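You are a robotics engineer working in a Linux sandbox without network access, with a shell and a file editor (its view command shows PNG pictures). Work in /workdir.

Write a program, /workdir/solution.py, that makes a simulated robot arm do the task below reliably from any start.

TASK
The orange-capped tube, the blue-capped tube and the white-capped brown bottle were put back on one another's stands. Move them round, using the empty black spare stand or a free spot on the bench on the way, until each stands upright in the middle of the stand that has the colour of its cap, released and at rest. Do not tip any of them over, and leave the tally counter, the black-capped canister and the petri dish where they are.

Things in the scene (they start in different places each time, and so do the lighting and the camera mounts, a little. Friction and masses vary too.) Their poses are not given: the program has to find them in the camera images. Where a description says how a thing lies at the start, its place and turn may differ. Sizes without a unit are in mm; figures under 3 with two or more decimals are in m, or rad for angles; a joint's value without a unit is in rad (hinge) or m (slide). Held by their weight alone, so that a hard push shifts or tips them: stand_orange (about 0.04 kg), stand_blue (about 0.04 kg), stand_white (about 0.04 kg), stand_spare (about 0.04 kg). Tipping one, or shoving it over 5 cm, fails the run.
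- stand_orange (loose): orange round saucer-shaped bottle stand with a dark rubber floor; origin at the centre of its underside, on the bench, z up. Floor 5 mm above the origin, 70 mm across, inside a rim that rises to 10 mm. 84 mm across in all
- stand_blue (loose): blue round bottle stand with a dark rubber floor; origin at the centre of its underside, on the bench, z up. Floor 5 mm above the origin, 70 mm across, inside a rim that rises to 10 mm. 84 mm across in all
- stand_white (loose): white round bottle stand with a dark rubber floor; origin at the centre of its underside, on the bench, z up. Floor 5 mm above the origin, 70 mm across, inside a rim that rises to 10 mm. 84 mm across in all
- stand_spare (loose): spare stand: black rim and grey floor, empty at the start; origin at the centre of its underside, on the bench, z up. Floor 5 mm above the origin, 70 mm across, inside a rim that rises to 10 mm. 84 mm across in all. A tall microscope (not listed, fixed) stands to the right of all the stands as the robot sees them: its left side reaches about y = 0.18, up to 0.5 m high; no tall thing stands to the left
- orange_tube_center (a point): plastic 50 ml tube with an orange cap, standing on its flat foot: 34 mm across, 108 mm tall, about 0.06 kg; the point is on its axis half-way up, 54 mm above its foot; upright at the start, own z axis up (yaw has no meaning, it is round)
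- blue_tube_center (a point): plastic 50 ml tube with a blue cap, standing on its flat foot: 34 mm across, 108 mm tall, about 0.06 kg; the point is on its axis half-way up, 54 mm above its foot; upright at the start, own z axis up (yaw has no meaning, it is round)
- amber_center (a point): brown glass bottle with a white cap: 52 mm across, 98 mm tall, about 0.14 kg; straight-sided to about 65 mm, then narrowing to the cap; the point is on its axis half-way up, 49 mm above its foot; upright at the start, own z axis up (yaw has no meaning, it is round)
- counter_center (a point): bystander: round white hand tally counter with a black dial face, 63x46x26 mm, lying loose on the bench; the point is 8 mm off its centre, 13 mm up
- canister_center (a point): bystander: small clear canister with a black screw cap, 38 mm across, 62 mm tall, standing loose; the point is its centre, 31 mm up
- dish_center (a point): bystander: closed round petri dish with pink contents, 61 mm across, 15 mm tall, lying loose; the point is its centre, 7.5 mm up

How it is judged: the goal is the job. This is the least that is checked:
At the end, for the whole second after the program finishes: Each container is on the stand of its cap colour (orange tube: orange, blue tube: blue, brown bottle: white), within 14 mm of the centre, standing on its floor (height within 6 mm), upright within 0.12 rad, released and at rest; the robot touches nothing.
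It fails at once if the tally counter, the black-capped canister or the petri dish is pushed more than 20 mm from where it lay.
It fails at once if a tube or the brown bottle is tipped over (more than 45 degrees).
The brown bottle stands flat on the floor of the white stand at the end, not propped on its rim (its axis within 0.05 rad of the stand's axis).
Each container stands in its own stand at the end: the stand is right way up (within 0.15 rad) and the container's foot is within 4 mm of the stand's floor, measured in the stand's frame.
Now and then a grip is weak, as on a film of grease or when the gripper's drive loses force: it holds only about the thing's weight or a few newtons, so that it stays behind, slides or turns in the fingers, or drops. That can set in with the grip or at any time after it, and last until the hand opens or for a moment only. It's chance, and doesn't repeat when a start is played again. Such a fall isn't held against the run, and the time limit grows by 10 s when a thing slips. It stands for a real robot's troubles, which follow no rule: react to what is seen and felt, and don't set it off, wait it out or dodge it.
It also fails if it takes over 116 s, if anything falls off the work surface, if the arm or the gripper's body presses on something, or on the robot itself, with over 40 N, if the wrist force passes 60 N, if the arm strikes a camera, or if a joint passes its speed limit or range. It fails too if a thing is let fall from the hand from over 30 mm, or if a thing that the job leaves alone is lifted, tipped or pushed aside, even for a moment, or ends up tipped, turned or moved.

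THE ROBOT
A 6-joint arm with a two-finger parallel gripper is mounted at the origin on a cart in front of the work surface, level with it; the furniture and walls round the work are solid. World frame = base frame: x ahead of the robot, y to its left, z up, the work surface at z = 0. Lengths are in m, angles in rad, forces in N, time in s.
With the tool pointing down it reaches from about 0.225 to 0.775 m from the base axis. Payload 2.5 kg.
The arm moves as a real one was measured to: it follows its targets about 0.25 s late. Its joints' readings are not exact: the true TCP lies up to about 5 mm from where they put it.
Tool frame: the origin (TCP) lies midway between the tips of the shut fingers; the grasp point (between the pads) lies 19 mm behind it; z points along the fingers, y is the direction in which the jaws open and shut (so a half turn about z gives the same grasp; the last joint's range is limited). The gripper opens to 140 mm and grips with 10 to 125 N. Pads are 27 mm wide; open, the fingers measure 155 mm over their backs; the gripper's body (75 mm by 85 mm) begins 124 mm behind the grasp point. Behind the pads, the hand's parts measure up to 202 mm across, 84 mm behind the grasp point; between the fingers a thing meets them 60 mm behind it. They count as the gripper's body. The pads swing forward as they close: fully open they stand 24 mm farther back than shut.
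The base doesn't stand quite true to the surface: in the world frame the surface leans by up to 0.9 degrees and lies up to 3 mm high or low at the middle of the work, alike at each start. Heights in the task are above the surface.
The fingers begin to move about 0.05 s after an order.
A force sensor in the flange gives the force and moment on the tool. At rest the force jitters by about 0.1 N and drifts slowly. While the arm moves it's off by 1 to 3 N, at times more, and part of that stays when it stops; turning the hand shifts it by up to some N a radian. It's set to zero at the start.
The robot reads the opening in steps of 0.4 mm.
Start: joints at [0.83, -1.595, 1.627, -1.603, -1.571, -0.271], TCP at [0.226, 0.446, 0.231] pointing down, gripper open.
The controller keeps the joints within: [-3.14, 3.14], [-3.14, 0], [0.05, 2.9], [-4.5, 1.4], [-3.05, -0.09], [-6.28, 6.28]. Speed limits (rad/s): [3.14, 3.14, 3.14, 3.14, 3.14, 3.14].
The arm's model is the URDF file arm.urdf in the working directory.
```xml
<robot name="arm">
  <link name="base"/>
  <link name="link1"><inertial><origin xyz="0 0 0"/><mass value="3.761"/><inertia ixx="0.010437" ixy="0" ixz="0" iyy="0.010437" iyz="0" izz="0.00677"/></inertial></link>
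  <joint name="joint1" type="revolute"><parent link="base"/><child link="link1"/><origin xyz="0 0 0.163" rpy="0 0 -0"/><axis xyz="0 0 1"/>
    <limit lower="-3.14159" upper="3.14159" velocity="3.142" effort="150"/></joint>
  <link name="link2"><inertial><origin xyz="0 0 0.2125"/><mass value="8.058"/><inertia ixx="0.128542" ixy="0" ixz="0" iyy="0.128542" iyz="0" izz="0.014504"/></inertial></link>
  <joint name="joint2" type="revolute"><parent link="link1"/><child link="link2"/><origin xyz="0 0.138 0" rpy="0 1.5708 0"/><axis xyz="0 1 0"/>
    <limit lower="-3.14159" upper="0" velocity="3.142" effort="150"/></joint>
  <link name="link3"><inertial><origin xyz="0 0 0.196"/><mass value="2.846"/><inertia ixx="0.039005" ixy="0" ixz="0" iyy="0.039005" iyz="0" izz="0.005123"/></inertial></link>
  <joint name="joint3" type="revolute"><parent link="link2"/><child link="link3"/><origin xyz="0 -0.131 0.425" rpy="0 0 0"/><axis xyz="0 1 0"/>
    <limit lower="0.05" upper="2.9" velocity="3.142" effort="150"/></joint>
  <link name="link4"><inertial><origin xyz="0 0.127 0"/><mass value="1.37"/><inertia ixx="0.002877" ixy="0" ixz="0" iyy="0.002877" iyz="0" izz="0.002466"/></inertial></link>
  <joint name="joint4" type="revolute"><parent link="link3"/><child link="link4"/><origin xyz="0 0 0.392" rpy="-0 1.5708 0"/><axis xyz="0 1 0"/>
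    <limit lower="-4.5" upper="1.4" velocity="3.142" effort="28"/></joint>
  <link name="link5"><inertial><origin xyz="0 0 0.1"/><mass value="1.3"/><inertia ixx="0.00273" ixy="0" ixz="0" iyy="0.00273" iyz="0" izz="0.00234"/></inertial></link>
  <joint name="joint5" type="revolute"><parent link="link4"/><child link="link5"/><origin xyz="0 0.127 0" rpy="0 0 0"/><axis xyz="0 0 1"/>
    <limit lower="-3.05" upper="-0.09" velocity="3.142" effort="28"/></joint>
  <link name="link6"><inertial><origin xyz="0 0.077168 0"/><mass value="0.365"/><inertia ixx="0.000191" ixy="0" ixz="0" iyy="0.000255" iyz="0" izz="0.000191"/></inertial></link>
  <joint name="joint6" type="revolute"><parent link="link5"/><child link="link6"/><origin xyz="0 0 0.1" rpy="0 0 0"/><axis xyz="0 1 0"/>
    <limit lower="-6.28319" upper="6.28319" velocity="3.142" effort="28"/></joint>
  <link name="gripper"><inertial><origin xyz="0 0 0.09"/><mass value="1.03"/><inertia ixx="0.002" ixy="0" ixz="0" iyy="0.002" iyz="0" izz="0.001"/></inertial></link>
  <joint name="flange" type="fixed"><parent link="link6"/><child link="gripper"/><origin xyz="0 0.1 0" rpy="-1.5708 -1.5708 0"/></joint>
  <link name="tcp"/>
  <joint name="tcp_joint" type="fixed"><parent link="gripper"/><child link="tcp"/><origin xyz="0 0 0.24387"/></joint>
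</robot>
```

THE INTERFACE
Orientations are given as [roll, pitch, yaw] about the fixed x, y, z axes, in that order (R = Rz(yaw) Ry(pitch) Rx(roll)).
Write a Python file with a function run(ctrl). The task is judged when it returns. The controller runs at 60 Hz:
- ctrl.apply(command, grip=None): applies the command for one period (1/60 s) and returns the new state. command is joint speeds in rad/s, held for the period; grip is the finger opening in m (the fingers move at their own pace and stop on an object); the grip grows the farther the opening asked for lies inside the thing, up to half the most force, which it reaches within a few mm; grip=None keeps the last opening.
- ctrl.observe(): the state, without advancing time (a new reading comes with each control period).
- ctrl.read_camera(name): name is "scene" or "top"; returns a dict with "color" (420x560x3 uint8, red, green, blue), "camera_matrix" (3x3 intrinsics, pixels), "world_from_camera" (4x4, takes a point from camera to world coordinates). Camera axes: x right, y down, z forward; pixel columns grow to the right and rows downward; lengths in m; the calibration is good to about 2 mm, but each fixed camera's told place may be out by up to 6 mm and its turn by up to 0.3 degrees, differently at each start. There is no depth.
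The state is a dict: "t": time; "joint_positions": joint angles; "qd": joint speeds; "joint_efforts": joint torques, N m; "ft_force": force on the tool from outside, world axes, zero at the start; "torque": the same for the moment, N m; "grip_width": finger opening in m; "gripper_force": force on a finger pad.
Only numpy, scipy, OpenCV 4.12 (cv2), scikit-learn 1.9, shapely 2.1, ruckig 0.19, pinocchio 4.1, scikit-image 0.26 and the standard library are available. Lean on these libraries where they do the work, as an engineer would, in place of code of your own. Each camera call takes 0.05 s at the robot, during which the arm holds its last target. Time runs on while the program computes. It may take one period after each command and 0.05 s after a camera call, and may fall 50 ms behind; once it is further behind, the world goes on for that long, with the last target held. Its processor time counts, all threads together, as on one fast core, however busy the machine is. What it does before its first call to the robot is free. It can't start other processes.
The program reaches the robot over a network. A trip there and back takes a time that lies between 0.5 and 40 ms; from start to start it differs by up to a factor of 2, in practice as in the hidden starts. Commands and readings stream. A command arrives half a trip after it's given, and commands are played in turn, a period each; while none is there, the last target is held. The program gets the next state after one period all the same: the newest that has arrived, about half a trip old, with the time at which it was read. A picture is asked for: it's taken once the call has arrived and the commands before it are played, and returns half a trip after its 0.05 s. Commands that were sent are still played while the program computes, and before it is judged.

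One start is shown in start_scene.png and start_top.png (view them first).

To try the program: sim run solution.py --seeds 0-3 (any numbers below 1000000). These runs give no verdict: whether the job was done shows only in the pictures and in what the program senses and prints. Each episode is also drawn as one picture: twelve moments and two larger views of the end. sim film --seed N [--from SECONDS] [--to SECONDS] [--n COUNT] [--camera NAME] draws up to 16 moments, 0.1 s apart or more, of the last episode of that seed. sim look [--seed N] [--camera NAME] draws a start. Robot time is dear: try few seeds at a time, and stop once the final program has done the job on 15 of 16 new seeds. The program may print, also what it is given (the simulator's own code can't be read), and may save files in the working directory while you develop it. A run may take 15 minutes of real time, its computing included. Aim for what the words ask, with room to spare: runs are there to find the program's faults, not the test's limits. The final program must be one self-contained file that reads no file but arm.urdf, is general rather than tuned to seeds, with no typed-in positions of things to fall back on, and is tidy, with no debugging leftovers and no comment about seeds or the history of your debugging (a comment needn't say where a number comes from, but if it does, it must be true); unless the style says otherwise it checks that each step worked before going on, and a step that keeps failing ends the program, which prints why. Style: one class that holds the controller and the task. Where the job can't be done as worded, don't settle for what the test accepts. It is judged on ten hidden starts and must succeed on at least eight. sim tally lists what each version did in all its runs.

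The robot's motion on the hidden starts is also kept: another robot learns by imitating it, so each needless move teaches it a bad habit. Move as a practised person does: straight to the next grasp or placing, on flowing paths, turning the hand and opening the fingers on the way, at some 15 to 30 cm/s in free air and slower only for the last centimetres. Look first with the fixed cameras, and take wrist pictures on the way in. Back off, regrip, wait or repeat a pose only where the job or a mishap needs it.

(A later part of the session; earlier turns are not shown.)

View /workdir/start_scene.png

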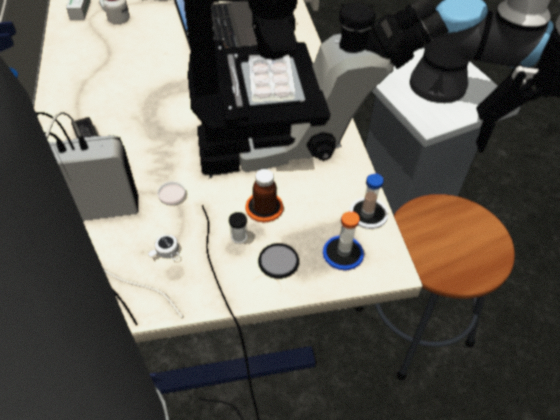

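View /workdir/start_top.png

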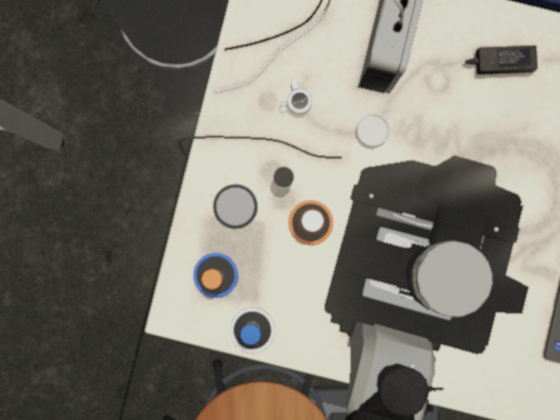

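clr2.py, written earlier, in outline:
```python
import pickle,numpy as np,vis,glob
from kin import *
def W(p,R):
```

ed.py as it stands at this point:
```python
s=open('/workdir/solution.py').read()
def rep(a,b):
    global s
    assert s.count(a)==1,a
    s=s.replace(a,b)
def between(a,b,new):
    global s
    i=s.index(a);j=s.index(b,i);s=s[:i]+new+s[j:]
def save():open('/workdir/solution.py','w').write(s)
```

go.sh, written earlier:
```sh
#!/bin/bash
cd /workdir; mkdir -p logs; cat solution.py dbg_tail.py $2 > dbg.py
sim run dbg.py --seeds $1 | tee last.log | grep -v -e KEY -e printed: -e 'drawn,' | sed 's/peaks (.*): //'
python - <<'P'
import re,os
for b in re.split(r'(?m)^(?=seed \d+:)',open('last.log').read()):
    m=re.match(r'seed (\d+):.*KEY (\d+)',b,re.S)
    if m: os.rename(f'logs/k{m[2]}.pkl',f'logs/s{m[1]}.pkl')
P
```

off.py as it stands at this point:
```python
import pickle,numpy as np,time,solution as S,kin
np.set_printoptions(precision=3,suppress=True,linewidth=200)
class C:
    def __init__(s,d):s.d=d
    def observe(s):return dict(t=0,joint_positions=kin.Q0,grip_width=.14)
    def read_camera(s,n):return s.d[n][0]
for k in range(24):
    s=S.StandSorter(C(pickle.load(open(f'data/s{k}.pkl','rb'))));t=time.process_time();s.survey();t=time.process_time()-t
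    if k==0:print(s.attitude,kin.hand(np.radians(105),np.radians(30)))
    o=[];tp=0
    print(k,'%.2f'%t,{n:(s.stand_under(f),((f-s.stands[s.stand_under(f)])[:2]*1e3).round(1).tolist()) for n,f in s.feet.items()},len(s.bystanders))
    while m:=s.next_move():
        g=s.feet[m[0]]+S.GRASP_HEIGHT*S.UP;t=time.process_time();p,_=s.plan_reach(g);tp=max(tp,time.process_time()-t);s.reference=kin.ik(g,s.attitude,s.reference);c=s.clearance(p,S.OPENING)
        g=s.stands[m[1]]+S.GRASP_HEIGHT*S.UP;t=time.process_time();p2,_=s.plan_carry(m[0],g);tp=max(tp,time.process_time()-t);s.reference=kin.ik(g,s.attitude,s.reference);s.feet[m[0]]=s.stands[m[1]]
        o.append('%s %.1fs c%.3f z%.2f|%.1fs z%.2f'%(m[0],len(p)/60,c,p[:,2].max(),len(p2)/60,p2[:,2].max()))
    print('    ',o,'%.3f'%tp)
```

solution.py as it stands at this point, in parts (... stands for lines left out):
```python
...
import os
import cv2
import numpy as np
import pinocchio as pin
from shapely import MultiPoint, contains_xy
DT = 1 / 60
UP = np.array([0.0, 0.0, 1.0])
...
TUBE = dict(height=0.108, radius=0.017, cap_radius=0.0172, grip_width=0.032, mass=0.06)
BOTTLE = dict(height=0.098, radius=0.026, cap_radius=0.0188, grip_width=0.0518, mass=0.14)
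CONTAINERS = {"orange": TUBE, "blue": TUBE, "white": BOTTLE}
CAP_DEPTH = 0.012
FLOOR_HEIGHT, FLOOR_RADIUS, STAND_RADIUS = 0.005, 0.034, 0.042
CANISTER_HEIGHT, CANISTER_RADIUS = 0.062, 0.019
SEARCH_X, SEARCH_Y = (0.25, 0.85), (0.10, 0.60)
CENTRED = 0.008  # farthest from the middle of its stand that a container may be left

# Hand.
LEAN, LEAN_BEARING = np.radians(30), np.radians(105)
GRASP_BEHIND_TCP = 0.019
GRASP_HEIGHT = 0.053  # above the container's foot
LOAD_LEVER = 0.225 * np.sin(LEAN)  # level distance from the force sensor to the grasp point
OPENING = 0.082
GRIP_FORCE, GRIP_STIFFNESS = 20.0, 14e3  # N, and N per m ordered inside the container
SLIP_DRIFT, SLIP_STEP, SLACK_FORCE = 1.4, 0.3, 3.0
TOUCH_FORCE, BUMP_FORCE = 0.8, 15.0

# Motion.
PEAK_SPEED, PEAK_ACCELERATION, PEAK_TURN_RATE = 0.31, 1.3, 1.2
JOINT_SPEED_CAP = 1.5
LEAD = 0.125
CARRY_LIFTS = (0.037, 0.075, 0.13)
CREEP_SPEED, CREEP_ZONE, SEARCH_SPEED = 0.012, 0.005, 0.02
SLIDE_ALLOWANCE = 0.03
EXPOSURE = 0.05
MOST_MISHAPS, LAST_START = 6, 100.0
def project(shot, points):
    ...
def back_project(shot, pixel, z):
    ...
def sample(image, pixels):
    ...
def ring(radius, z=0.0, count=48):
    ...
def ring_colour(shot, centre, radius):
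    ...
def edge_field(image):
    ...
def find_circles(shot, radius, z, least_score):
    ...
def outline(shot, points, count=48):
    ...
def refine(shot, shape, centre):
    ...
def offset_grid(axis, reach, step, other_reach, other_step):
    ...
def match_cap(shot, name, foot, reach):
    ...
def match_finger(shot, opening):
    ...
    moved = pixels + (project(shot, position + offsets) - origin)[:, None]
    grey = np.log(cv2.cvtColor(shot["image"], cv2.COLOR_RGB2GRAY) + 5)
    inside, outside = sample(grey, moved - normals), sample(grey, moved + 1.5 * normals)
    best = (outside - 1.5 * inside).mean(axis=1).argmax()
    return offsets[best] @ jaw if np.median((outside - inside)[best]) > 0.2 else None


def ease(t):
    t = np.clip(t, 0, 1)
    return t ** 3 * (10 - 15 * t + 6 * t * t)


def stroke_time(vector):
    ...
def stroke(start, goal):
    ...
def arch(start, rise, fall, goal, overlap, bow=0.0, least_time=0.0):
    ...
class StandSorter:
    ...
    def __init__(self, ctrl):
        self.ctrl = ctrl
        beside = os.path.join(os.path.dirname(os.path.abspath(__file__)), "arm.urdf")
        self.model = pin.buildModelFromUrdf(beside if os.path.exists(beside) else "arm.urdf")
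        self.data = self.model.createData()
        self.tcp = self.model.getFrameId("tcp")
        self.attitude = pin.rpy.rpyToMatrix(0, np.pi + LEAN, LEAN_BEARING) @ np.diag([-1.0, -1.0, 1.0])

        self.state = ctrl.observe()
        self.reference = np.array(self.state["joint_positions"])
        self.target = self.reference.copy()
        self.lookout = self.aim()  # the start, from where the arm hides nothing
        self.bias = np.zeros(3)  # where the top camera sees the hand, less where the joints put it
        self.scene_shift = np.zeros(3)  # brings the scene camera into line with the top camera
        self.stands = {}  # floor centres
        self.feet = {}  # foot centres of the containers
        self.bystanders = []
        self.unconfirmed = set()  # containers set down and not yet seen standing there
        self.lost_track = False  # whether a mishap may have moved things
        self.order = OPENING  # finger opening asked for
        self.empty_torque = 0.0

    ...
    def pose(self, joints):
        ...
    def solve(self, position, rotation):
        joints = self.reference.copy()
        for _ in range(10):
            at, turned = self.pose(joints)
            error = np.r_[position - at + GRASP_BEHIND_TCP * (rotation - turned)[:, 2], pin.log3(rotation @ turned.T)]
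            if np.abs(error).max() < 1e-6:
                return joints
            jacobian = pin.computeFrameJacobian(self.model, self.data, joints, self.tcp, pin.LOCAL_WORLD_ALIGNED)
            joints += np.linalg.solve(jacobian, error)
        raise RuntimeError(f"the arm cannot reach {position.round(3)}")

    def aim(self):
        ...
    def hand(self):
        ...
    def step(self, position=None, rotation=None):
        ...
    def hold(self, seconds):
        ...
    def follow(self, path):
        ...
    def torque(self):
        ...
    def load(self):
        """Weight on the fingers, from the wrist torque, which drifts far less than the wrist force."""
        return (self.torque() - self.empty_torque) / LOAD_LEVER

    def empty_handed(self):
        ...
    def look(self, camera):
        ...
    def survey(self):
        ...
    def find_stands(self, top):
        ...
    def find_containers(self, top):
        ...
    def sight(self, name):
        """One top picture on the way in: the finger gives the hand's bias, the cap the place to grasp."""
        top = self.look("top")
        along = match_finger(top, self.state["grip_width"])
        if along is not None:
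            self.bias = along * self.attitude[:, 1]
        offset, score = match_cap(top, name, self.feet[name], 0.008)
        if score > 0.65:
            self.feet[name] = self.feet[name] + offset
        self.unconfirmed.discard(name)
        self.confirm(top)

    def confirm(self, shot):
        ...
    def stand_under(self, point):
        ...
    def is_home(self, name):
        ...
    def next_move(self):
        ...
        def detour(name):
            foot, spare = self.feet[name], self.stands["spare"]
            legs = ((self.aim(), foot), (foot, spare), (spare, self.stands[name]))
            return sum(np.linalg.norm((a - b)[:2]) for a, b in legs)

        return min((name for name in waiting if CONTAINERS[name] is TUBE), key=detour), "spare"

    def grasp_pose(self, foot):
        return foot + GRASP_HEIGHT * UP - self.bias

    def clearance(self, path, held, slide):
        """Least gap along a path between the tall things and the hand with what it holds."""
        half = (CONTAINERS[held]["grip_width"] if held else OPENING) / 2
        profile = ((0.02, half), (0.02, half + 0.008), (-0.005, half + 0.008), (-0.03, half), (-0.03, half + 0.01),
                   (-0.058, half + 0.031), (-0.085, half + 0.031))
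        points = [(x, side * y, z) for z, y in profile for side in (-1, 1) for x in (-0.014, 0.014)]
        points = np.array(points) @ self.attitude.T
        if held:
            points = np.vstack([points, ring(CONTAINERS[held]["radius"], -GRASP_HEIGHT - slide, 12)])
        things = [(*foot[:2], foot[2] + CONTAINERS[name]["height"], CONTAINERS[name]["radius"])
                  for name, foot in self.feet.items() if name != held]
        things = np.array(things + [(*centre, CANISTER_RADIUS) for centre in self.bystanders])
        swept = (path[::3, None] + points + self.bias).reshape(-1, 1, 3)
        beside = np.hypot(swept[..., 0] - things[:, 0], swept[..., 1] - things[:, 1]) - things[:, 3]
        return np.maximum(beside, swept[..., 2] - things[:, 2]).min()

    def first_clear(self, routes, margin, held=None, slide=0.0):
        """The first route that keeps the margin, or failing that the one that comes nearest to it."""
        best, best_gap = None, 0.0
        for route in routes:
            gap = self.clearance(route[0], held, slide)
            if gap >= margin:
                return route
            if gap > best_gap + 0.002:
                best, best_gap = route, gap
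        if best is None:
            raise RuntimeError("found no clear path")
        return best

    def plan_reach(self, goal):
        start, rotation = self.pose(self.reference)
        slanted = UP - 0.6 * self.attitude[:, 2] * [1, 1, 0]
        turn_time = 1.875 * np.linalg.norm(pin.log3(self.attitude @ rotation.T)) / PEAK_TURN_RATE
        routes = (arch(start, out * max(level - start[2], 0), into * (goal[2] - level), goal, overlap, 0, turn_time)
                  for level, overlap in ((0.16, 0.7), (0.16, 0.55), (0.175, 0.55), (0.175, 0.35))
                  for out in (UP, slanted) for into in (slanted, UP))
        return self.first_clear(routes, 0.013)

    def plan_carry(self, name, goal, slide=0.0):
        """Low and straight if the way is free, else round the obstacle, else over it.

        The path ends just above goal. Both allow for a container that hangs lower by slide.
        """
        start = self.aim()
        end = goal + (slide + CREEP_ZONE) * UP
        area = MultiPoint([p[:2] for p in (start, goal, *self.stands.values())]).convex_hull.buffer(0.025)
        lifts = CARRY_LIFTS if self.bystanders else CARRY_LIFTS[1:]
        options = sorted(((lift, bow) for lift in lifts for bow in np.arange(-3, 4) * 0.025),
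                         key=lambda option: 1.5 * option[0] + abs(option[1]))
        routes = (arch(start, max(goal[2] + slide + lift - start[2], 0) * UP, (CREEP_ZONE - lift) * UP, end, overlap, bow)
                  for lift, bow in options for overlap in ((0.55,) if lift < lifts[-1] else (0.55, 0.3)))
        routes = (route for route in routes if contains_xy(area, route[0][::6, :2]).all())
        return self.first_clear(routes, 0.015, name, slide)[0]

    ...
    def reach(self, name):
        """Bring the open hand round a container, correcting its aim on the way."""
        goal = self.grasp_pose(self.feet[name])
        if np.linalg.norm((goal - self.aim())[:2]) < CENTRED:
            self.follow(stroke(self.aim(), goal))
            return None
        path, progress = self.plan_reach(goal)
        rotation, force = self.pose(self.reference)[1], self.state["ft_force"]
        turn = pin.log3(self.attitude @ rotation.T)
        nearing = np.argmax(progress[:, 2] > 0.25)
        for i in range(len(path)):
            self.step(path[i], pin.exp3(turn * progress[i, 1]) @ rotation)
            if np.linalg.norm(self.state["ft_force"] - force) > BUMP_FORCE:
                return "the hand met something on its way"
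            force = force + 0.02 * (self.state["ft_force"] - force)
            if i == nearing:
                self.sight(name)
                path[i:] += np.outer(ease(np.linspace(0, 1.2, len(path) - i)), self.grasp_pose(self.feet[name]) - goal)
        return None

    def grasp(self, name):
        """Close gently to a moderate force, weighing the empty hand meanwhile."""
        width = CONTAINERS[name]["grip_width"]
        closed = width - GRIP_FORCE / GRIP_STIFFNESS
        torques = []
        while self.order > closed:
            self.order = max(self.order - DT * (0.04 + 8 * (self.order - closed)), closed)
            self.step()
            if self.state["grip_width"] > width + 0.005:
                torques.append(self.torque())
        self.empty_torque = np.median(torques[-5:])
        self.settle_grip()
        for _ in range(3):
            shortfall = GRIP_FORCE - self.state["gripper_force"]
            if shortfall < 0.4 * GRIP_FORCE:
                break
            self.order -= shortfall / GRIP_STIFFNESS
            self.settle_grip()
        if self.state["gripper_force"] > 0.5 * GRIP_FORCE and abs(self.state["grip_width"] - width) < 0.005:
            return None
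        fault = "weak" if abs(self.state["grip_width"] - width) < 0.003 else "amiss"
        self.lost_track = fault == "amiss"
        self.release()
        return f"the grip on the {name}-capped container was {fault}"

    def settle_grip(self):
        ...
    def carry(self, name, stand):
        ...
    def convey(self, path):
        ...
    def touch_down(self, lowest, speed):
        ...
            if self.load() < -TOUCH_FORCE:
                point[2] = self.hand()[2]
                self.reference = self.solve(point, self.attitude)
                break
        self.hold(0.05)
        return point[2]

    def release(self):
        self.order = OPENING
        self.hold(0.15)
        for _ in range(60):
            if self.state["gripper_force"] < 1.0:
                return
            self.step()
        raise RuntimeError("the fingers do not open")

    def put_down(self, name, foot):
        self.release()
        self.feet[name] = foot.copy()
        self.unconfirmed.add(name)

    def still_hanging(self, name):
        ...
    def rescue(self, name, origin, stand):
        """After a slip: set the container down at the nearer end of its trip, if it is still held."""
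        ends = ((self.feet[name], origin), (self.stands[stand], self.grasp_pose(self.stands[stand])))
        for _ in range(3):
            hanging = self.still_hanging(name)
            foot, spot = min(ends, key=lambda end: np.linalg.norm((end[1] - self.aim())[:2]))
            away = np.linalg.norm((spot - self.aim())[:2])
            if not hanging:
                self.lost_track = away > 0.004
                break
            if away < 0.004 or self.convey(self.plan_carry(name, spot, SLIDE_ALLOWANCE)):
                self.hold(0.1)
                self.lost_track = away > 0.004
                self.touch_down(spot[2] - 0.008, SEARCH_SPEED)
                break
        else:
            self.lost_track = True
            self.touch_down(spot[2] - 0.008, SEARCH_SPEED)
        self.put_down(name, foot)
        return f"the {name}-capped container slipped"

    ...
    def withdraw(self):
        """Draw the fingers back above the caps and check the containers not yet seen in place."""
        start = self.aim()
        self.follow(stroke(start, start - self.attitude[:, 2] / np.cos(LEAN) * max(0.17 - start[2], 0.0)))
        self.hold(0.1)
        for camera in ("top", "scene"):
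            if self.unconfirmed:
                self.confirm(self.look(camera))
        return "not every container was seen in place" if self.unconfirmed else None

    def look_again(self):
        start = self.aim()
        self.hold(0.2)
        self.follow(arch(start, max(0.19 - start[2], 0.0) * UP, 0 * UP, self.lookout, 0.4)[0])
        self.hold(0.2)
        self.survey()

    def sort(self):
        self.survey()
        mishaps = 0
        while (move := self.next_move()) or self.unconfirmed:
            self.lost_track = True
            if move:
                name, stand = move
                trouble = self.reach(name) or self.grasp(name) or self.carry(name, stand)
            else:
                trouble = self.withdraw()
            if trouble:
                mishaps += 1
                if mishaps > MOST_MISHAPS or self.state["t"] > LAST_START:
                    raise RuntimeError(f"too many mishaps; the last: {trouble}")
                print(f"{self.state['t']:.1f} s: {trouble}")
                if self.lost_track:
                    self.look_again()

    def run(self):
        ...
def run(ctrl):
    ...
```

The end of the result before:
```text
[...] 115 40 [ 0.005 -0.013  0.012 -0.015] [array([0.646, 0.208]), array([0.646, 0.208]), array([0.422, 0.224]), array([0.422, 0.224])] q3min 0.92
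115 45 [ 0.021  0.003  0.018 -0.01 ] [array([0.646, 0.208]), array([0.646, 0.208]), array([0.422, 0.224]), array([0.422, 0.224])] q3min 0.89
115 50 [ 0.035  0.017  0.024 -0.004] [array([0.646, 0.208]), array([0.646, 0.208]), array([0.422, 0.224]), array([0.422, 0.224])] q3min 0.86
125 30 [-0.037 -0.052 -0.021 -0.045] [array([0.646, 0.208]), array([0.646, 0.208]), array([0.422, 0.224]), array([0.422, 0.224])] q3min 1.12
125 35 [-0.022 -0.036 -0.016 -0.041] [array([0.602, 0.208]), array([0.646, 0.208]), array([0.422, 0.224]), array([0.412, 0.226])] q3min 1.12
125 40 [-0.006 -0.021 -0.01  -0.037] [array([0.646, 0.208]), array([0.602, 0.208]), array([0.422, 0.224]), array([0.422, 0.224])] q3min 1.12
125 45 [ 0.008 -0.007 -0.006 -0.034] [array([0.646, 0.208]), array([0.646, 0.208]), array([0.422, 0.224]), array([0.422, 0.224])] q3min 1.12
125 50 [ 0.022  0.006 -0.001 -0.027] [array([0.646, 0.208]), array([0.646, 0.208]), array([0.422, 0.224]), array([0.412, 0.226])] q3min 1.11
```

```bash
cd /workdir; cat > clr3.py <<'E'
from clr2 import *
R=hand(np.radians(105),np.radians(30));rng=np.random.default_rng(0)
hits=[np.array([W((x,y,z),R)[0] for z in zs]) for x,y,zs in((.64,.212,(.058,.07,.08)),(.644,.21,(.06,.075,.095)))]
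oks=[W((*p,z),R)[0] for p in[(.647,.2555),(.613,.2355),(.595,.23),(.538,.221),(.408,.2268),(.5648,.2337),(.61,.264),(.602,.283),(.525,.231)] for z in(.058,.095,.16)]
Bs=[]
for _ in range(30000):
    lo=[rng.uniform(-.12,.03),-.1,0];hi=[rng.uniform(.04,.22),rng.uniform(.06,.17),rng.uniform(.3,.52)]
    if all(-.012<min(box(w,lo,hi).min() for w in h)<.003 for h in hits) and min(box(w,lo,hi).min() for w in oks)>-.002:Bs.append((lo,hi))
print(len(Bs),np.percentile([b[0]+b[1] for b in Bs],[0,50,100],axis=0))
X=[p[:2] for p in P if p[1]<.27]+[(.66,.2),(.6,.2),(.53,.21),(.43,.215)]
for az in (105,110,115):
  for tl in (36,40,43):
    R=hand(np.radians(az),np.radians(tl));ws=[W((*p,z),R)[0] for p in X for z in(.058,.1,.17)]
    c=[min(box(w,*b).min() for w in ws) for b in Bs[:60]];print(az,tl,np.percentile(c,[0,10,50]),'head %.3f'%min(box(w,*B['head']).min() for w in ws))
E
python clr3.py
```

```text
slider end [0.56  0.146 0.346] [0.538 0.159 0.346]
3662 [[-0.12  -0.1    0.     0.04   0.06   0.302]
 [-0.037 -0.1    0.     0.131  0.12   0.415]
 [ 0.03  -0.1    0.     0.22   0.17   0.52 ]]
105 36 [-0.015 -0.003  0.003] head 0.016
105 40 [-0.007  0.007  0.016] head 0.014
105 43 [-0.002  0.015  0.025] head 0.012
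110 36 [-0.024 -0.011  0.003] head 0.011
110 40 [-0.015  0.004  0.016] head 0.017
110 43 [-0.005  0.012  0.026] head 0.021
115 36 [-0.021 -0.012 -0.002] head 0.001
115 40 [-0.014  0.001  0.013] head 0.007
115 43 [-0.008  0.011  0.023] head 0.010
```

```bash
cd /workdir; python - <<'E'
from ed import *
rep("LEAN, LEAN_BEARING = np.radians(30), np.radians(105)\n","LEANS, LEAN_BEARING = np.radians(np.arange(30, 44)), np.radians(106)\n")
rep("LOAD_LEVER = 0.225 * np.sin(LEAN)  # level distance from the force sensor to the grasp point\n","SENSOR_BEHIND_GRASP = 0.225\n")
rep("CENTRED =","MICROSCOPE_SIDE, WRIST_BERTH = 0.18, 0.07  # y of its left side; room for the end of the forearm\nCENTRED =")
rep("        self.attitude = pin.rpy.rpyToMatrix(0, np.pi + LEAN, LEAN_BEARING) @ np.diag([-1.0, -1.0, 1.0])\n","        self.attitude = leaning(LEANS[0])\n")
rep("def ease(t):",'''def leaning(lean):
    """The attitude of a hand that leans to the left, its jaws level."""
    return pin.rpy.rpyToMatrix(0, np.pi + lean, LEAN_BEARING) @ np.diag([-1.0, -1.0, 1.0])


def ease(t):''')
rep("        return (self.torque() - self.empty_torque) / LOAD_LEVER\n","        return (self.torque() - self.empty_torque) / (SENSOR_BEHIND_GRASP * np.linalg.norm(self.attitude[:2, 2]))\n")
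rep("start - self.attitude[:, 2] / np.cos(LEAN) * max","start + self.attitude[:, 2] / self.attitude[2, 2] * max")
rep('''        for _ in range(10):
            at, turned''','''        for _ in range(20):
            at, turned''')
rep("            joints += np.linalg.solve(jacobian, error)\n","            change = np.linalg.solve(jacobian, error)\n            joints += change / max(1.0, np.abs(change).max() / 0.3)\n")
rep("    def grasp_pose(",'''    def choose_lean(self):
        """Lean the hand no more than it takes to keep the forearm off the microscope at every stand."""
        wrist = self.model.getJointId("joint4")

        def wrist_side(foot):
            self.pose(self.solve(self.grasp_pose(foot), self.attitude))
            return self.data.oMi[wrist].translation[1]

        for lean in LEANS:
            self.attitude = leaning(lean)
            if min(map(wrist_side, self.stands.values())) >= MICROSCOPE_SIDE + WRIST_BERTH:
                return

    def grasp_pose(''')
rep("        points = np.array(points) @ self.attitude.T\n","        body = [(0.0375, y, -0.124) for y in np.linspace(-0.043, 0.043, 5)]\n        points = np.array(points + body) @ self.attitude.T\n")
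rep('''        self.survey()
        mishaps = 0''','''        self.survey()
        self.choose_lean()
        mishaps = 0''')
save()
E
cat > off.py <<'E'
import pickle,numpy as np,time,solution as S,kin,clr2
class C:
    def __init__(s,d):s.d=d
    def observe(s):return dict(t=0,joint_positions=kin.Q0,grip_width=.14)
    def read_camera(s,n):return s.d[n][0]
for k in range(24):
    s=S.StandSorter(C(pickle.load(open(f'data/s{k}.pkl','rb'))));t=time.process_time();s.survey();s.choose_lean();t=time.process_time()-t
    o=[];A=[]
    while m:=s.next_move():
        g=s.grasp_pose(s.feet[m[0]]);p,_=s.plan_reach(g);s.reference=kin.ik(g,s.attitude,s.reference);c=s.clearance(p,None,0)
        g=s.grasp_pose(s.stands[m[1]]);p2=s.plan_carry(m[0],g);c2=s.clearance(p2,m[0],0);s.reference=kin.ik(g,s.attitude,s.reference);s.feet[m[0]]=s.stands[m[1]]
        o.append('%.1fs c%.3f|%.1fs z%.2f c%.3f'%(len(p)/60,c,len(p2)/60,p2[:,2].max(),c2));A+=list(p[::6])+list(p2[::6])
    ws=[clr2.W(p,s.attitude)[0] for p in A]
    print(k,'%.2f lean %.0f'%(t,np.degrees(np.arccos(-s.attitude[2,2]))),'tower %.3f head %.3f'%tuple(min(clr2.box(w,*clr2.B[b]).min() for w in ws) for b in('tower','head')),o)
print(s.attitude@[1,0,0])
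E
OMP_NUM_THREADS=1 python off.py
```

```text
slider end [0.56  0.146 0.346] [0.538 0.159 0.346]
0 0.05 lean 33 tower 0.009 head 0.033 ['1.9s c0.020|1.1s z0.10 c0.091', '1.6s c0.014|1.3s z0.10 c0.034', '1.4s c0.014|1.1s z0.10 c0.024', '1.8s c0.014|2.0s z0.13 c0.022']
1 0.05 lean 38 tower 0.024 head 0.034 ['1.8s c0.019|1.2s z0.10 c0.078', '1.4s c0.016|1.6s z0.10 c0.032', '1.4s c0.013|1.2s z0.10 c0.022', '1.9s c0.014|1.7s z0.10 c0.019']
2 0.04 lean 30 tower 0.001 head 0.020 ['1.6s c0.019|1.2s z0.10 c0.039', '1.8s c0.013|1.2s z0.10 c0.023', '2.0s c0.015|1.4s z0.10 c0.028', '1.9s c0.014|2.1s z0.13 c0.018']
3 0.04 lean 31 tower 0.033 head 0.039 ['1.6s c0.018|1.1s z0.10 c0.050', '1.8s c0.013|1.1s z0.10 c0.078', '1.4s c0.011|1.4s z0.10 c0.015', '1.9s c0.014|1.1s z0.10 c0.034']
4 0.05 lean 36 tower 0.009 head 0.035 ['1.7s c0.020|1.9s z0.10 c0.018', '1.8s c0.024|1.3s z0.10 c0.058', '1.4s c0.015|1.4s z0.10 c0.021', '1.4s c0.015|1.2s z0.10 c0.028']
5 0.05 lean 35 tower 0.019 head 0.040 ['1.7s c0.018|1.8s z0.10 c0.018', '1.4s c0.009|1.3s z0.10 c0.060', '1.4s c0.014|1.4s z0.10 c0.031', '1.4s c0.003|1.4s z0.10 c0.027']
6 0.04 lean 30 tower 0.024 head 0.043 ['2.7s c0.017|1.6s z0.10 c0.027', '1.7s c0.013|1.2s z0.10 c0.036', '1.8s c0.013|1.1s z0.10 c0.063', '1.8s c0.014|1.1s z0.10 c0.052']
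7 0.05 lean 30 tower 0.019 head 0.042 ['1.6s c0.016|1.6s z0.10 c0.025', '1.4s c0.008|1.1s z0.10 c0.059', '1.5s c0.015|1.4s z0.10 c0.031', '1.4s c0.014|1.3s z0.10 c0.038']
8 0.05 lean 30 tower 0.054 head 0.054 ['2.2s c0.019|1.2s z0.10 c0.022', '1.6s c0.008|1.1s z0.10 c0.033', '1.4s c0.014|1.1s z0.10 c0.054', '1.8s c0.014|1.1s z0.10 c0.060']
9 0.05 lean 36 tower 0.075 head 0.024 ['2.3s c0.020|1.1s z0.10 c0.054', '1.6s c0.015|2.2s z0.19 c0.022', '1.5s c0.015|1.2s z0.10 c0.016', '1.8s c0.019|1.1s z0.10 c0.021']
10 0.05 lean 37 tower 0.029 head 0.025 ['1.9s c0.020|1.2s z0.10 c0.062', '1.8s c0.014|1.1s z0.10 c0.055', '1.4s c0.015|1.2s z0.10 c0.020', '2.0s c0.011|1.4s z0.10 c0.020']
11 0.05 lean 31 tower 0.032 head 0.040 ['1.6s c0.015|1.7s z0.10 c0.026', '1.5s c0.014|1.1s z0.10 c0.026', '1.4s c0.014|1.3s z0.10 c0.025', '1.8s c0.014|1.1s z0.10 c0.071']
12 0.05 lean 39 tower 0.003 head 0.024 ['1.9s c0.019|1.2s z0.10 c0.079', '2.0s c0.013|2.1s z0.13 c0.015', '1.4s c0.014|1.1s z0.10 c0.022', '2.1s c0.016|1.5s z0.10 c0.022']
13 0.05 lean 33 tower 0.020 head 0.037 ['1.7s c0.018|1.1s z0.10 c0.083', '1.4s c0.012|1.5s z0.10 c0.020', '1.4s c0.013|1.1s z0.10 c0.024', '1.4s c0.009|1.5s z0.10 c0.024']
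14 0.04 lean 30 tower 0.033 head 0.048 ['1.7s c0.018|1.1s z0.10 c0.074', '1.7s c0.015|1.1s z0.10 c0.061', '1.4s c0.015|1.1s z0.10 c0.023', '1.9s c0.014|1.3s z0.10 c0.028']
15 0.05 lean 30 tower 0.073 head 0.053 ['2.1s c0.015|1.1s z0.10 c0.034', '1.5s c0.014|1.1s z0.10 c0.025', '1.5s c0.013|1.1s z0.10 c0.048', '1.4s c0.014|2.0s z0.19 c0.024']
16 0.05 lean 31 tower 0.011 head 0.042 ['1.9s c0.020|1.2s z0.10 c0.034', '2.0s c0.013|1.1s z0.10 c0.045', '1.6s c0.013|1.2s z0.10 c0.051', '1.7s c0.015|1.3s z0.10 c0.034']
17 0.05 lean 32 tower 0.025 head 0.027 ['2.1s c0.010|1.1s z0.10 c0.020', '1.7s c0.014|1.1s z0.10 c0.022', '1.4s c0.004|2.1s z0.19 c0.022', '1.8s c0.014|1.3s z0.10 c0.025']
18 0.05 lean 39 tower 0.006 head 0.027 ['2.2s c0.010|1.1s z0.10 c0.033', '2.0s c0.014|1.2s z0.10 c0.023', '1.6s c0.011|1.8s z0.13 c0.018', '2.1s c0.015|1.8s z0.10 c0.033']
19 0.05 lean 30 tower 0.034 head 0.048 ['1.6s c0.019|1.6s z0.10 c0.025', '1.4s c0.020|1.2s z0.10 c0.066', '1.4s c0.014|1.6s z0.10 c0.025', '1.4s c0.014|1.6s z0.10 c0.032']
20 0.04 lean 30 tower 0.023 head 0.045 ['1.7s c0.017|1.1s z0.10 c0.060', '1.9s c0.015|1.1s z0.10 c0.070', '1.5s c0.013|1.1s z0.10 c0.032', '1.6s c0.007|1.4s z0.10 c0.030']
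21 0.05 lean 30 tower 0.057 head 0.031 ['1.9s c0.014|1.4s z0.10 c0.033', '1.4s c0.012|1.1s z0.10 c0.020', '2.0s c0.014|1.1s z0.10 c0.039', '1.4s c0.018|1.2s z0.10 c0.050']
22 0.05 lean 35 tower 0.023 head 0.036 ['1.7s c0.018|1.2s z0.10 c0.082', '1.4s c0.014|1.6s z0.10 c0.030', '1.4s c0.013|1.2s z0.10 c0.028', '1.6s c0.015|1.6s z0.10 c0.024']
23 0.06 lean 39 tower 0.018 head 0.034 ['1.8s c0.020|1.8s z0.10 c0.018', '1.9s c0.014|1.1s z0.10 c0.055', '1.4s c0.006|1.4s z0.10 c0.011', '1.6s c0.004|1.1s z0.10 c0.021']
[-0.214  0.747 -0.629]
```

```bash
cd /workdir; python - <<'E'
from ed import *
rep("0.18, 0.07 ","0.18, 0.075 ")
rep("OPENING = 0.082\n","SLACK, BLIND_SLACK = 0.012, 0.024  # beside each pad, after and before the hand has been sighted\n")
rep("        self.order = OPENING  # finger opening asked for\n","        self.slack = BLIND_SLACK\n        self.order = self.state[\"grip_width\"]  # finger opening asked for\n")
rep("            self.bias = along * self.attitude[:, 1]\n","            self.bias, self.slack = along * self.attitude[:, 1], SLACK\n")
between("    def clearance(","        things = [(*foot",'''    def opening_for(self, name):
        return 2 * (CONTAINERS[name]["radius"] + self.slack)

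    def clearance(self, path, openings, held, slide):
        """Least gap along a path between the tall things and the hand with what it holds."""
        fingers = [(x, side * y, z, side) for z, y in FINGER_PROFILE for side in (-1, 1) for x in (-0.014, 0.014)]
        body = [(0.0375, y, -0.124, 0) for y in np.linspace(-0.043, 0.043, 5)]
        parts = np.array(fingers + body)
        spread = np.outer(np.broadcast_to(openings, len(path))[::3] / 2, parts[:, 3])
        points = parts[:, :3] @ self.attitude.T + spread[..., None] * self.attitude[:, 1]
        if held:
            foot = ring(CONTAINERS[held]["radius"], -GRASP_HEIGHT - slide, 12)
            points = np.concatenate([points, np.broadcast_to(foot, (len(points), *foot.shape))], axis=1)
''')
rep("GRIP_FORCE, GRIP_STIFFNESS =",'''# Points on a finger: how far ahead of the grasp point, and how far outside the pad's face.
FINGER_PROFILE = ((0.02, 0), (0.02, 0.008), (-0.005, 0.008), (-0.03, 0), (-0.03, 0.01), (-0.058, 0.031), (-0.085, 0.031))
GRIP_FORCE, GRIP_STIFFNESS =''')
rep("self.clearance(route[0], held, slide)","self.clearance(*route[:2], held, slide)")
rep('''        """The first route that keeps the margin, or failing that the one that comes nearest to it."""''','''        """The first route (path, openings, ...) that keeps the margin, or else the one nearest to it."""''')
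rep('''    def plan_reach(self, goal):
''','''    def plan_reach(self, name, goal):
        """An arch over the caps for the empty hand: its path, finger openings and strokes' progress."""
''')
between("        routes = (arch(start, out *","    def plan_carry",'''        arches = (arch(start, out * max(level - start[2], 0), into * (goal[2] - level), goal, overlap, 0, turn_time)
                  for level, overlap in ((0.16, 0.7), (0.16, 0.55), (0.175, 0.55), (0.175, 0.35))
                  for out in (UP, slanted) for into in (slanted, UP))
        openings = (self.order, self.opening_for(name))
        routes = ((path, np.interp(progress[:, 1], (0.15, 0.6), openings), progress) for path, progress in arches)
        return self.first_clear(routes, SLACK - 0.002)

''')
between("        routes = (arch(start, max(goal[2] + slide","        return self.first_clear(routes, 0.015",'''        paths = (arch(start, max(goal[2] + slide + lift - start[2], 0) * UP, (CREEP_ZONE - lift) * UP, end, overlap, bow)[0]
                 for lift, bow in options for overlap in ((0.55,) if lift < lifts[-1] else (0.55, 0.3)))
        routes = ((path, self.state["grip_width"]) for path in paths if contains_xy(area, path[::6, :2]).all())
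''')
rep("path, progress = self.plan_reach(goal)","path, openings, progress = self.plan_reach(name, goal)")
rep("            self.step(path[i], pin","            self.order = openings[i]\n            self.step(path[i], pin")
rep("        self.release()\n        return f","        self.release(name)\n        return f")
rep("    def release(self):\n        self.order = OPENING","    def release(self, name):\n        self.order = self.opening_for(name)")
rep("        self.release()\n        self.feet","        self.release(name)\n        self.feet")
rep('''            if not hanging:
''','''            if not hanging:
''')
save()
t=open('off.py').read()
t=t.replace("p,_=s.plan_reach(g);","p,op,_=s.plan_reach(m[0],g);").replace("c=s.clearance(p,None,0)","c=s.clearance(p,op,None,0);s.slack=S.SLACK;s.order=s.opening_for(m[0]);w=s.state['grip_width']=S.CONTAINERS[m[0]]['grip_width']").replace("s.clearance(p2,m[0],0)","s.clearance(p2,w,m[0],0)")
open('off.py','w').write(t)
E
OMP_NUM_THREADS=1 python off.py
```

```text
slider end [0.56  0.146 0.346] [0.538 0.159 0.346]
0 0.06 lean 34 tower 0.012 head 0.034 ['1.9s c0.021|1.1s z0.10 c0.091', '1.7s c0.011|1.3s z0.10 c0.032', '1.6s c0.011|1.1s z0.10 c0.024', '1.8s c0.011|2.0s z0.13 c0.022']
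1 0.06 lean 39 tower 0.028 head 0.035 ['1.8s c0.021|1.2s z0.10 c0.077', '1.7s c0.010|1.6s z0.10 c0.032', '1.5s c0.011|1.2s z0.10 c0.022', '1.9s c0.011|1.7s z0.10 c0.018']
2 0.05 lean 30 tower 0.001 head 0.020 ['1.6s c0.019|1.2s z0.10 c0.039', '1.9s c0.011|1.2s z0.10 c0.023', '2.1s c0.010|1.4s z0.10 c0.028', '1.9s c0.011|2.1s z0.13 c0.018']
3 0.05 lean 32 tower 0.036 head 0.040 ['1.7s c0.017|1.1s z0.10 c0.049', '1.9s c0.011|1.1s z0.10 c0.078', '1.4s c0.009|1.4s z0.10 c0.015', '1.9s c0.011|1.1s z0.10 c0.034']
4 0.05 lean 37 tower 0.012 head 0.034 ['1.8s c0.020|1.9s z0.10 c0.018', '1.8s c0.012|1.3s z0.10 c0.058', '1.4s c0.011|1.4s z0.10 c0.020', '1.4s c0.012|1.2s z0.10 c0.027']
5 0.05 lean 36 tower 0.022 head 0.040 ['1.7s c0.020|1.8s z0.10 c0.018', '1.5s c0.011|1.3s z0.10 c0.060', '1.5s c0.011|1.4s z0.10 c0.030', '1.4s c0.012|1.4s z0.10 c0.028']
6 0.05 lean 30 tower 0.024 head 0.043 ['2.7s c0.017|1.6s z0.10 c0.027', '1.9s c0.010|1.2s z0.10 c0.036', '2.0s c0.011|1.1s z0.10 c0.063', '1.8s c0.010|1.1s z0.10 c0.052']
7 0.05 lean 31 tower 0.023 head 0.043 ['1.6s c0.017|1.6s z0.10 c0.024', '1.5s c0.011|1.1s z0.10 c0.059', '1.5s c0.011|1.4s z0.10 c0.031', '1.5s c0.011|1.3s z0.10 c0.038']
8 0.05 lean 30 tower 0.054 head 0.054 ['2.2s c0.019|1.2s z0.10 c0.022', '1.8s c0.010|1.1s z0.10 c0.033', '1.4s c0.011|1.1s z0.10 c0.054', '1.8s c0.011|1.1s z0.10 c0.060']
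9 0.06 lean 37 tower 0.078 head 0.026 ['2.3s c0.020|1.1s z0.10 c0.054', '1.8s c0.010|2.2s z0.19 c0.022', '1.4s c0.012|1.2s z0.10 c0.014', '2.0s c0.011|1.1s z0.10 c0.020']
10 0.05 lean 38 tower 0.033 head 0.026 ['1.9s c0.020|1.2s z0.10 c0.062', '2.1s c0.011|1.1s z0.10 c0.055', '1.4s c0.010|1.2s z0.10 c0.020', '2.2s c0.011|1.4s z0.10 c0.019']
11 0.05 lean 32 tower 0.036 head 0.041 ['1.7s c0.014|1.7s z0.10 c0.025', '1.6s c0.011|1.1s z0.10 c0.025', '1.5s c0.011|1.3s z0.10 c0.024', '1.8s c0.011|1.1s z0.10 c0.071']
12 0.06 lean 41 tower 0.009 head 0.023 ['1.9s c0.020|1.2s z0.10 c0.079', '2.2s c0.010|2.1s z0.13 c0.014', '1.4s c0.012|1.1s z0.10 c0.020', '2.4s c0.011|1.5s z0.10 c0.020']
13 0.05 lean 34 tower 0.024 head 0.038 ['1.7s c0.018|1.1s z0.10 c0.083', '1.4s c0.010|1.5s z0.10 c0.019', '1.5s c0.011|1.1s z0.10 c0.024', '1.6s c0.011|1.5s z0.10 c0.023']
14 0.05 lean 30 tower 0.033 head 0.048 ['1.7s c0.018|1.1s z0.10 c0.074', '1.9s c0.011|1.1s z0.10 c0.061', '1.4s c0.012|1.1s z0.10 c0.023', '1.9s c0.011|1.3s z0.10 c0.028']
15 0.05 lean 30 tower 0.073 head 0.053 ['2.1s c0.015|1.1s z0.10 c0.034', '1.5s c0.011|1.1s z0.10 c0.025', '1.5s c0.011|1.1s z0.10 c0.048', '1.5s c0.011|2.0s z0.19 c0.024']
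16 0.05 lean 32 tower 0.015 head 0.042 ['1.9s c0.020|1.2s z0.10 c0.034', '2.2s c0.011|1.1s z0.10 c0.045', '1.6s c0.010|1.2s z0.10 c0.051', '2.1s c0.011|1.3s z0.10 c0.034']
17 0.05 lean 34 tower 0.031 head 0.030 ['2.1s c0.008|1.1s z0.10 c0.019', '1.9s c0.011|1.1s z0.10 c0.021', '1.8s c0.011|2.1s z0.19 c0.022', '1.8s c0.011|1.3s z0.10 c0.025']
18 0.06 lean 40 tower 0.009 head 0.026 ['2.3s c0.012|1.1s z0.10 c0.033', '2.2s c0.010|1.2s z0.10 c0.023', '1.6s c0.011|1.8s z0.13 c0.018', '2.3s c0.010|1.8s z0.10 c0.033']
19 0.05 lean 30 tower 0.034 head 0.048 ['1.6s c0.019|1.6s z0.10 c0.025', '1.4s c0.011|1.2s z0.10 c0.066', '1.4s c0.010|1.6s z0.10 c0.025', '1.4s c0.011|1.6s z0.10 c0.032']
20 0.05 lean 31 tower 0.028 head 0.046 ['1.7s c0.017|1.1s z0.10 c0.060', '1.9s c0.011|1.1s z0.10 c0.070', '1.7s c0.011|1.1s z0.10 c0.031', '1.9s c0.011|1.4s z0.10 c0.029']
21 0.05 lean 31 tower 0.061 head 0.033 ['1.9s c0.014|1.4s z0.10 c0.033', '1.4s c0.010|1.1s z0.10 c0.019', '2.0s c0.011|1.1s z0.10 c0.037', '1.4s c0.010|1.2s z0.10 c0.049']
22 0.05 lean 36 tower 0.027 head 0.037 ['1.7s c0.020|1.2s z0.10 c0.082', '1.7s c0.011|1.6s z0.10 c0.031', '1.4s c0.011|1.2s z0.10 c0.027', '1.9s c0.010|1.6s z0.10 c0.023']
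23 0.06 lean 40 tower 0.021 head 0.035 ['1.8s c0.020|1.8s z0.10 c0.017', '2.1s c0.010|1.1s z0.10 c0.055', '1.4s c0.006|1.4s z0.10 c0.010', '1.7s c0.007|1.1s z0.10 c0.020']
[-0.211  0.736 -0.643]
```

```bash
cd /workdir; ./go.sh 12,18,23,17,5,9; cat > fs.py <<'E'
import pickle,sys,numpy as np,itertools
for k in sys.argv[1:]:
    try:L=pickle.load(open(f'logs/s{k}.pkl','rb'))
    except OSError:continue
    f=[None if e[2] is None else round(float(e[2])*1e3,1) for e in L['ev'] if 'finger' in e[1]]
    td=[round(float(e[2][2]-.058)*1e3,1) for e in L['ev'] if e[1].startswith('/touch')]
    dev=[];fr=0
    for ph,g in itertools.groupby(L['steps'],lambda s:s[0]):
        g=list(g)
        if ph.startswith('carry'):
            F=np.array([s[3]['gripper_force'] for s in g])
            if len(F)>20:dev.append('%.0f/%.1f'%(F[0],abs(np.cumsum(np.clip(np.diff(F[8:]),-.3,.3))).max()))
        if ph.startswith('reach'):
            F=np.array([s[3]['ft_force'] for s in g]);fr=max(fr,np.linalg.norm(F-np.median(F,0),axis=1).max())
    print(k,'finger',f,'touch',td,'grip',dev,'reachF %.1f'%fr)
E
python fs.py $(seq 5 23)
```

```text
seed 12: ran (23.0 s, 0.11 s of it while the program computed)
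  {'wrist_N': 12.78, 'joint_speed': 0.34}
    Done: each container stands on its own stand.
    AUDIT t=19.5 {'white': [1.3, 0.1], 'orange': [-1.0, 0.8], 'blue': [-0.7, -0.1]} stands moved [0.4, 0.2, 0.4, 0.0]
seed 18: stopped at 20.18 s: the program stopped with an error, or used up its computing time (20.18 s, 0.06 s of it while the program computed)
  {'wrist_N': 12.13, 'joint_speed': 0.47}
    Traceback (most recent call last):
      File "/workdir/dbg.py", line 706, in run
        for t in np.linspace(0,1,110):s.step(p0+ease(t)*(s.lookout-p0)+UP*ease(t*3)*(1-ease(t))*.06,pin.exp3(w*ease(t))@R0)
                                      ~~~~~~^^^^^^^^^^^^^^^^^^^^^^^^^^^^^^^^^^^^^^^^^^^^^^^^^^^^^^^^^^^^^^^^^^^^^^^^^^^^^^^
      File "/workdir/dbg.py", line 678, in step
        globals().get('FAULT',lambda *a:0)(s,ph);StandSorter.step(s,position,rotation);L['steps'].append((ph[-1],s.reference,s.order,dict(s.state,load=s.load())))
                                                 ~~~~~~~~~~~~~~~~^^^^^^^^^^^^^^^^^^^^^
      File "/workdir/dbg.py", line 271, in step
        joints = self.solve(position, self.attitude if rotation is None else rotation)
      File "/workdir/dbg.py", line 259, in solve
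        raise RuntimeError(f"the arm cannot reach {position.round(3)}")
    RuntimeError: the arm cannot reach [0.565 0.499 0.172]
    Done: each container stands on its own stand.
seed 23: ran (21.17 s, 0.11 s of it while the program computed)
  {'wrist_N': 11.83, 'joint_speed': 0.31}
    Done: each container stands on its own stand.
    AUDIT t=17.7 {'white': [0.6, 0.3], 'orange': [-0.8, -1.1], 'blue': [-0.5, -3.2]} stands moved [0.0, 0.2, 0.5, 0.1]
seed 17: ran (21.89 s, 0.12 s of it while the program computed)
  {'wrist_N': 12.27, 'joint_speed': 0.41}
    Done: each container stands on its own stand.
    AUDIT t=18.4 {'white': [1.0, -0.9], 'orange': [-2.5, -0.9], 'blue': [3.2, 0.7]} stands moved [1.3, 1.1, 0.6, 0.0]
seed 5: ran (20.97 s, 0.12 s of it while the program computed)
  {'wrist_N': 11.09, 'joint_speed': 0.39}
    Done: each container stands on its own stand.
    AUDIT t=17.5 {'white': [-1.0, 0.6], 'orange': [-0.3, 0.6], 'blue': [0.7, -0.3]} stands moved [0.2, 0.2, 0.5, 0.0]
seed 9: ran (21.97 s, 0.12 s of it while the program computed)
  {'wrist_N': 11.2, 'joint_speed': 0.4}
    Done: each container stands on its own stand.
    AUDIT t=18.5 {'white': [0.7, 0.2], 'orange': [-0.4, 0.1], 'blue': [0.3, -0.7]} stands moved [0.4, 0.3, 0.2, 0.0]
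6 run
5 finger [-3.0, -3.5, -3.0, -4.0] touch [-0.8, 0.4, -1.8, 0.7] grip ['17/0.0', '15/0.0', '19/0.0', '18/0.0'] reachF 4.5
7 finger [-3.0, -2.5, -2.5, -2.0] touch [1.3, -1.3, 0.3, -0.4, -1.6] grip ['26/0.0', '12/0.0', '20/0.0', '24/0.0'] reachF 3.7
8 finger [-4.5, -4.0, -4.0, -5.5] touch [-0.9, -1.4, 0.4, 0.5] grip ['25/0.0', '22/0.0', '18/0.0', '25/0.0'] reachF 4.2
9 finger [5.0, 4.5, 6.0, 4.0] touch [-1.1, 1.9, -1.7, -0.8] grip ['14/0.0', '19/0.0', '16/0.0', '13/0.0'] reachF 3.8
10 finger [-3.0, -3.0, -2.5, -2.0] touch [0.8, 0.6, -1.0, -0.5, -1.6] grip ['18/0.0', '17/0.0', '18/0.0', '13/0.0'] reachF 3.4
11 finger [-13.0, -8.0, -10.5, -10.0] touch [1.3, -0.7, -1.0, -1.1] grip ['18/0.0', '21/0.0', '17/0.0', '18/0.0'] reachF 3.8
12 finger [-0.5, -2.0, -2.0, -1.0] touch [-1.6, 0.1, -0.7, 0.7] grip ['17/0.0', '12/0.0', '18/0.0', '18/0.0'] reachF 3.4
13 finger [0.5, 0.5, 0.0, 0.0] touch [-1.4, 0.5, -1.2, 0.8] grip ['18/0.0', '20/0.0', '17/0.0', '19/0.0'] reachF 3.6
14 finger [-4.5, -4.0, -3.5, -4.0] touch [0.3, 0.5, -0.5, -1.7] grip ['18/0.0', '13/0.0', '18/0.0', '17/0.0'] reachF 4.0
15 finger [-4.5, -4.0, None, -1.5] touch [-1.0, -0.7, -1.0, 1.2] grip ['15/0.0', '18/0.0', '14/0.0', '17/0.0'] reachF 3.9
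16 finger [-7.0, -7.0, -6.5, -7.5] touch [0.1, -0.8, -0.9, 0.2] grip ['29/0.0', '19/0.0', '22/0.0', '27/0.0'] reachF 3.9
17 finger [None, -8.0, -7.5, -8.0] touch [-0.1, 0.6, -2.3, 0.2] grip ['18/0.0', '19/0.0', '16/0.0', '13/0.0'] reachF 3.6
19 finger [0.0, 1.5, 1.5, 2.0] touch [-0.6, -1.0, 1.3, -1.2] grip ['13/0.0', '18/0.0', '13/0.0', '14/0.0'] reachF 3.4
20 finger [-7.0, -6.5, -7.0, -7.5] touch [-1.4, -0.7, 0.6, 0.3] grip ['26/0.0', '17/0.0', '33/0.0', '27/0.0'] reachF 4.3
21 finger [0.5, 2.0, None, 2.0] touch [0.9, -1.1, -1.4, 0.2] grip ['13/0.0', '14/0.0', '18/0.0', '12/0.0'] reachF 4.0
22 finger [-5.5, -5.0, -6.0, -5.0] touch [0.3, 0.6, -0.0, -2.0] grip ['19/0.0', '18/0.0', '25/0.0', '19/0.0'] reachF 4.3
23 finger [-1.0, -2.0, -2.5, -3.5] touch [-0.8, 0.3, -1.3, 0.0] grip ['17/0.0', '16/0.1', '20/0.0', '17/0.0'] reachF 4.8
```

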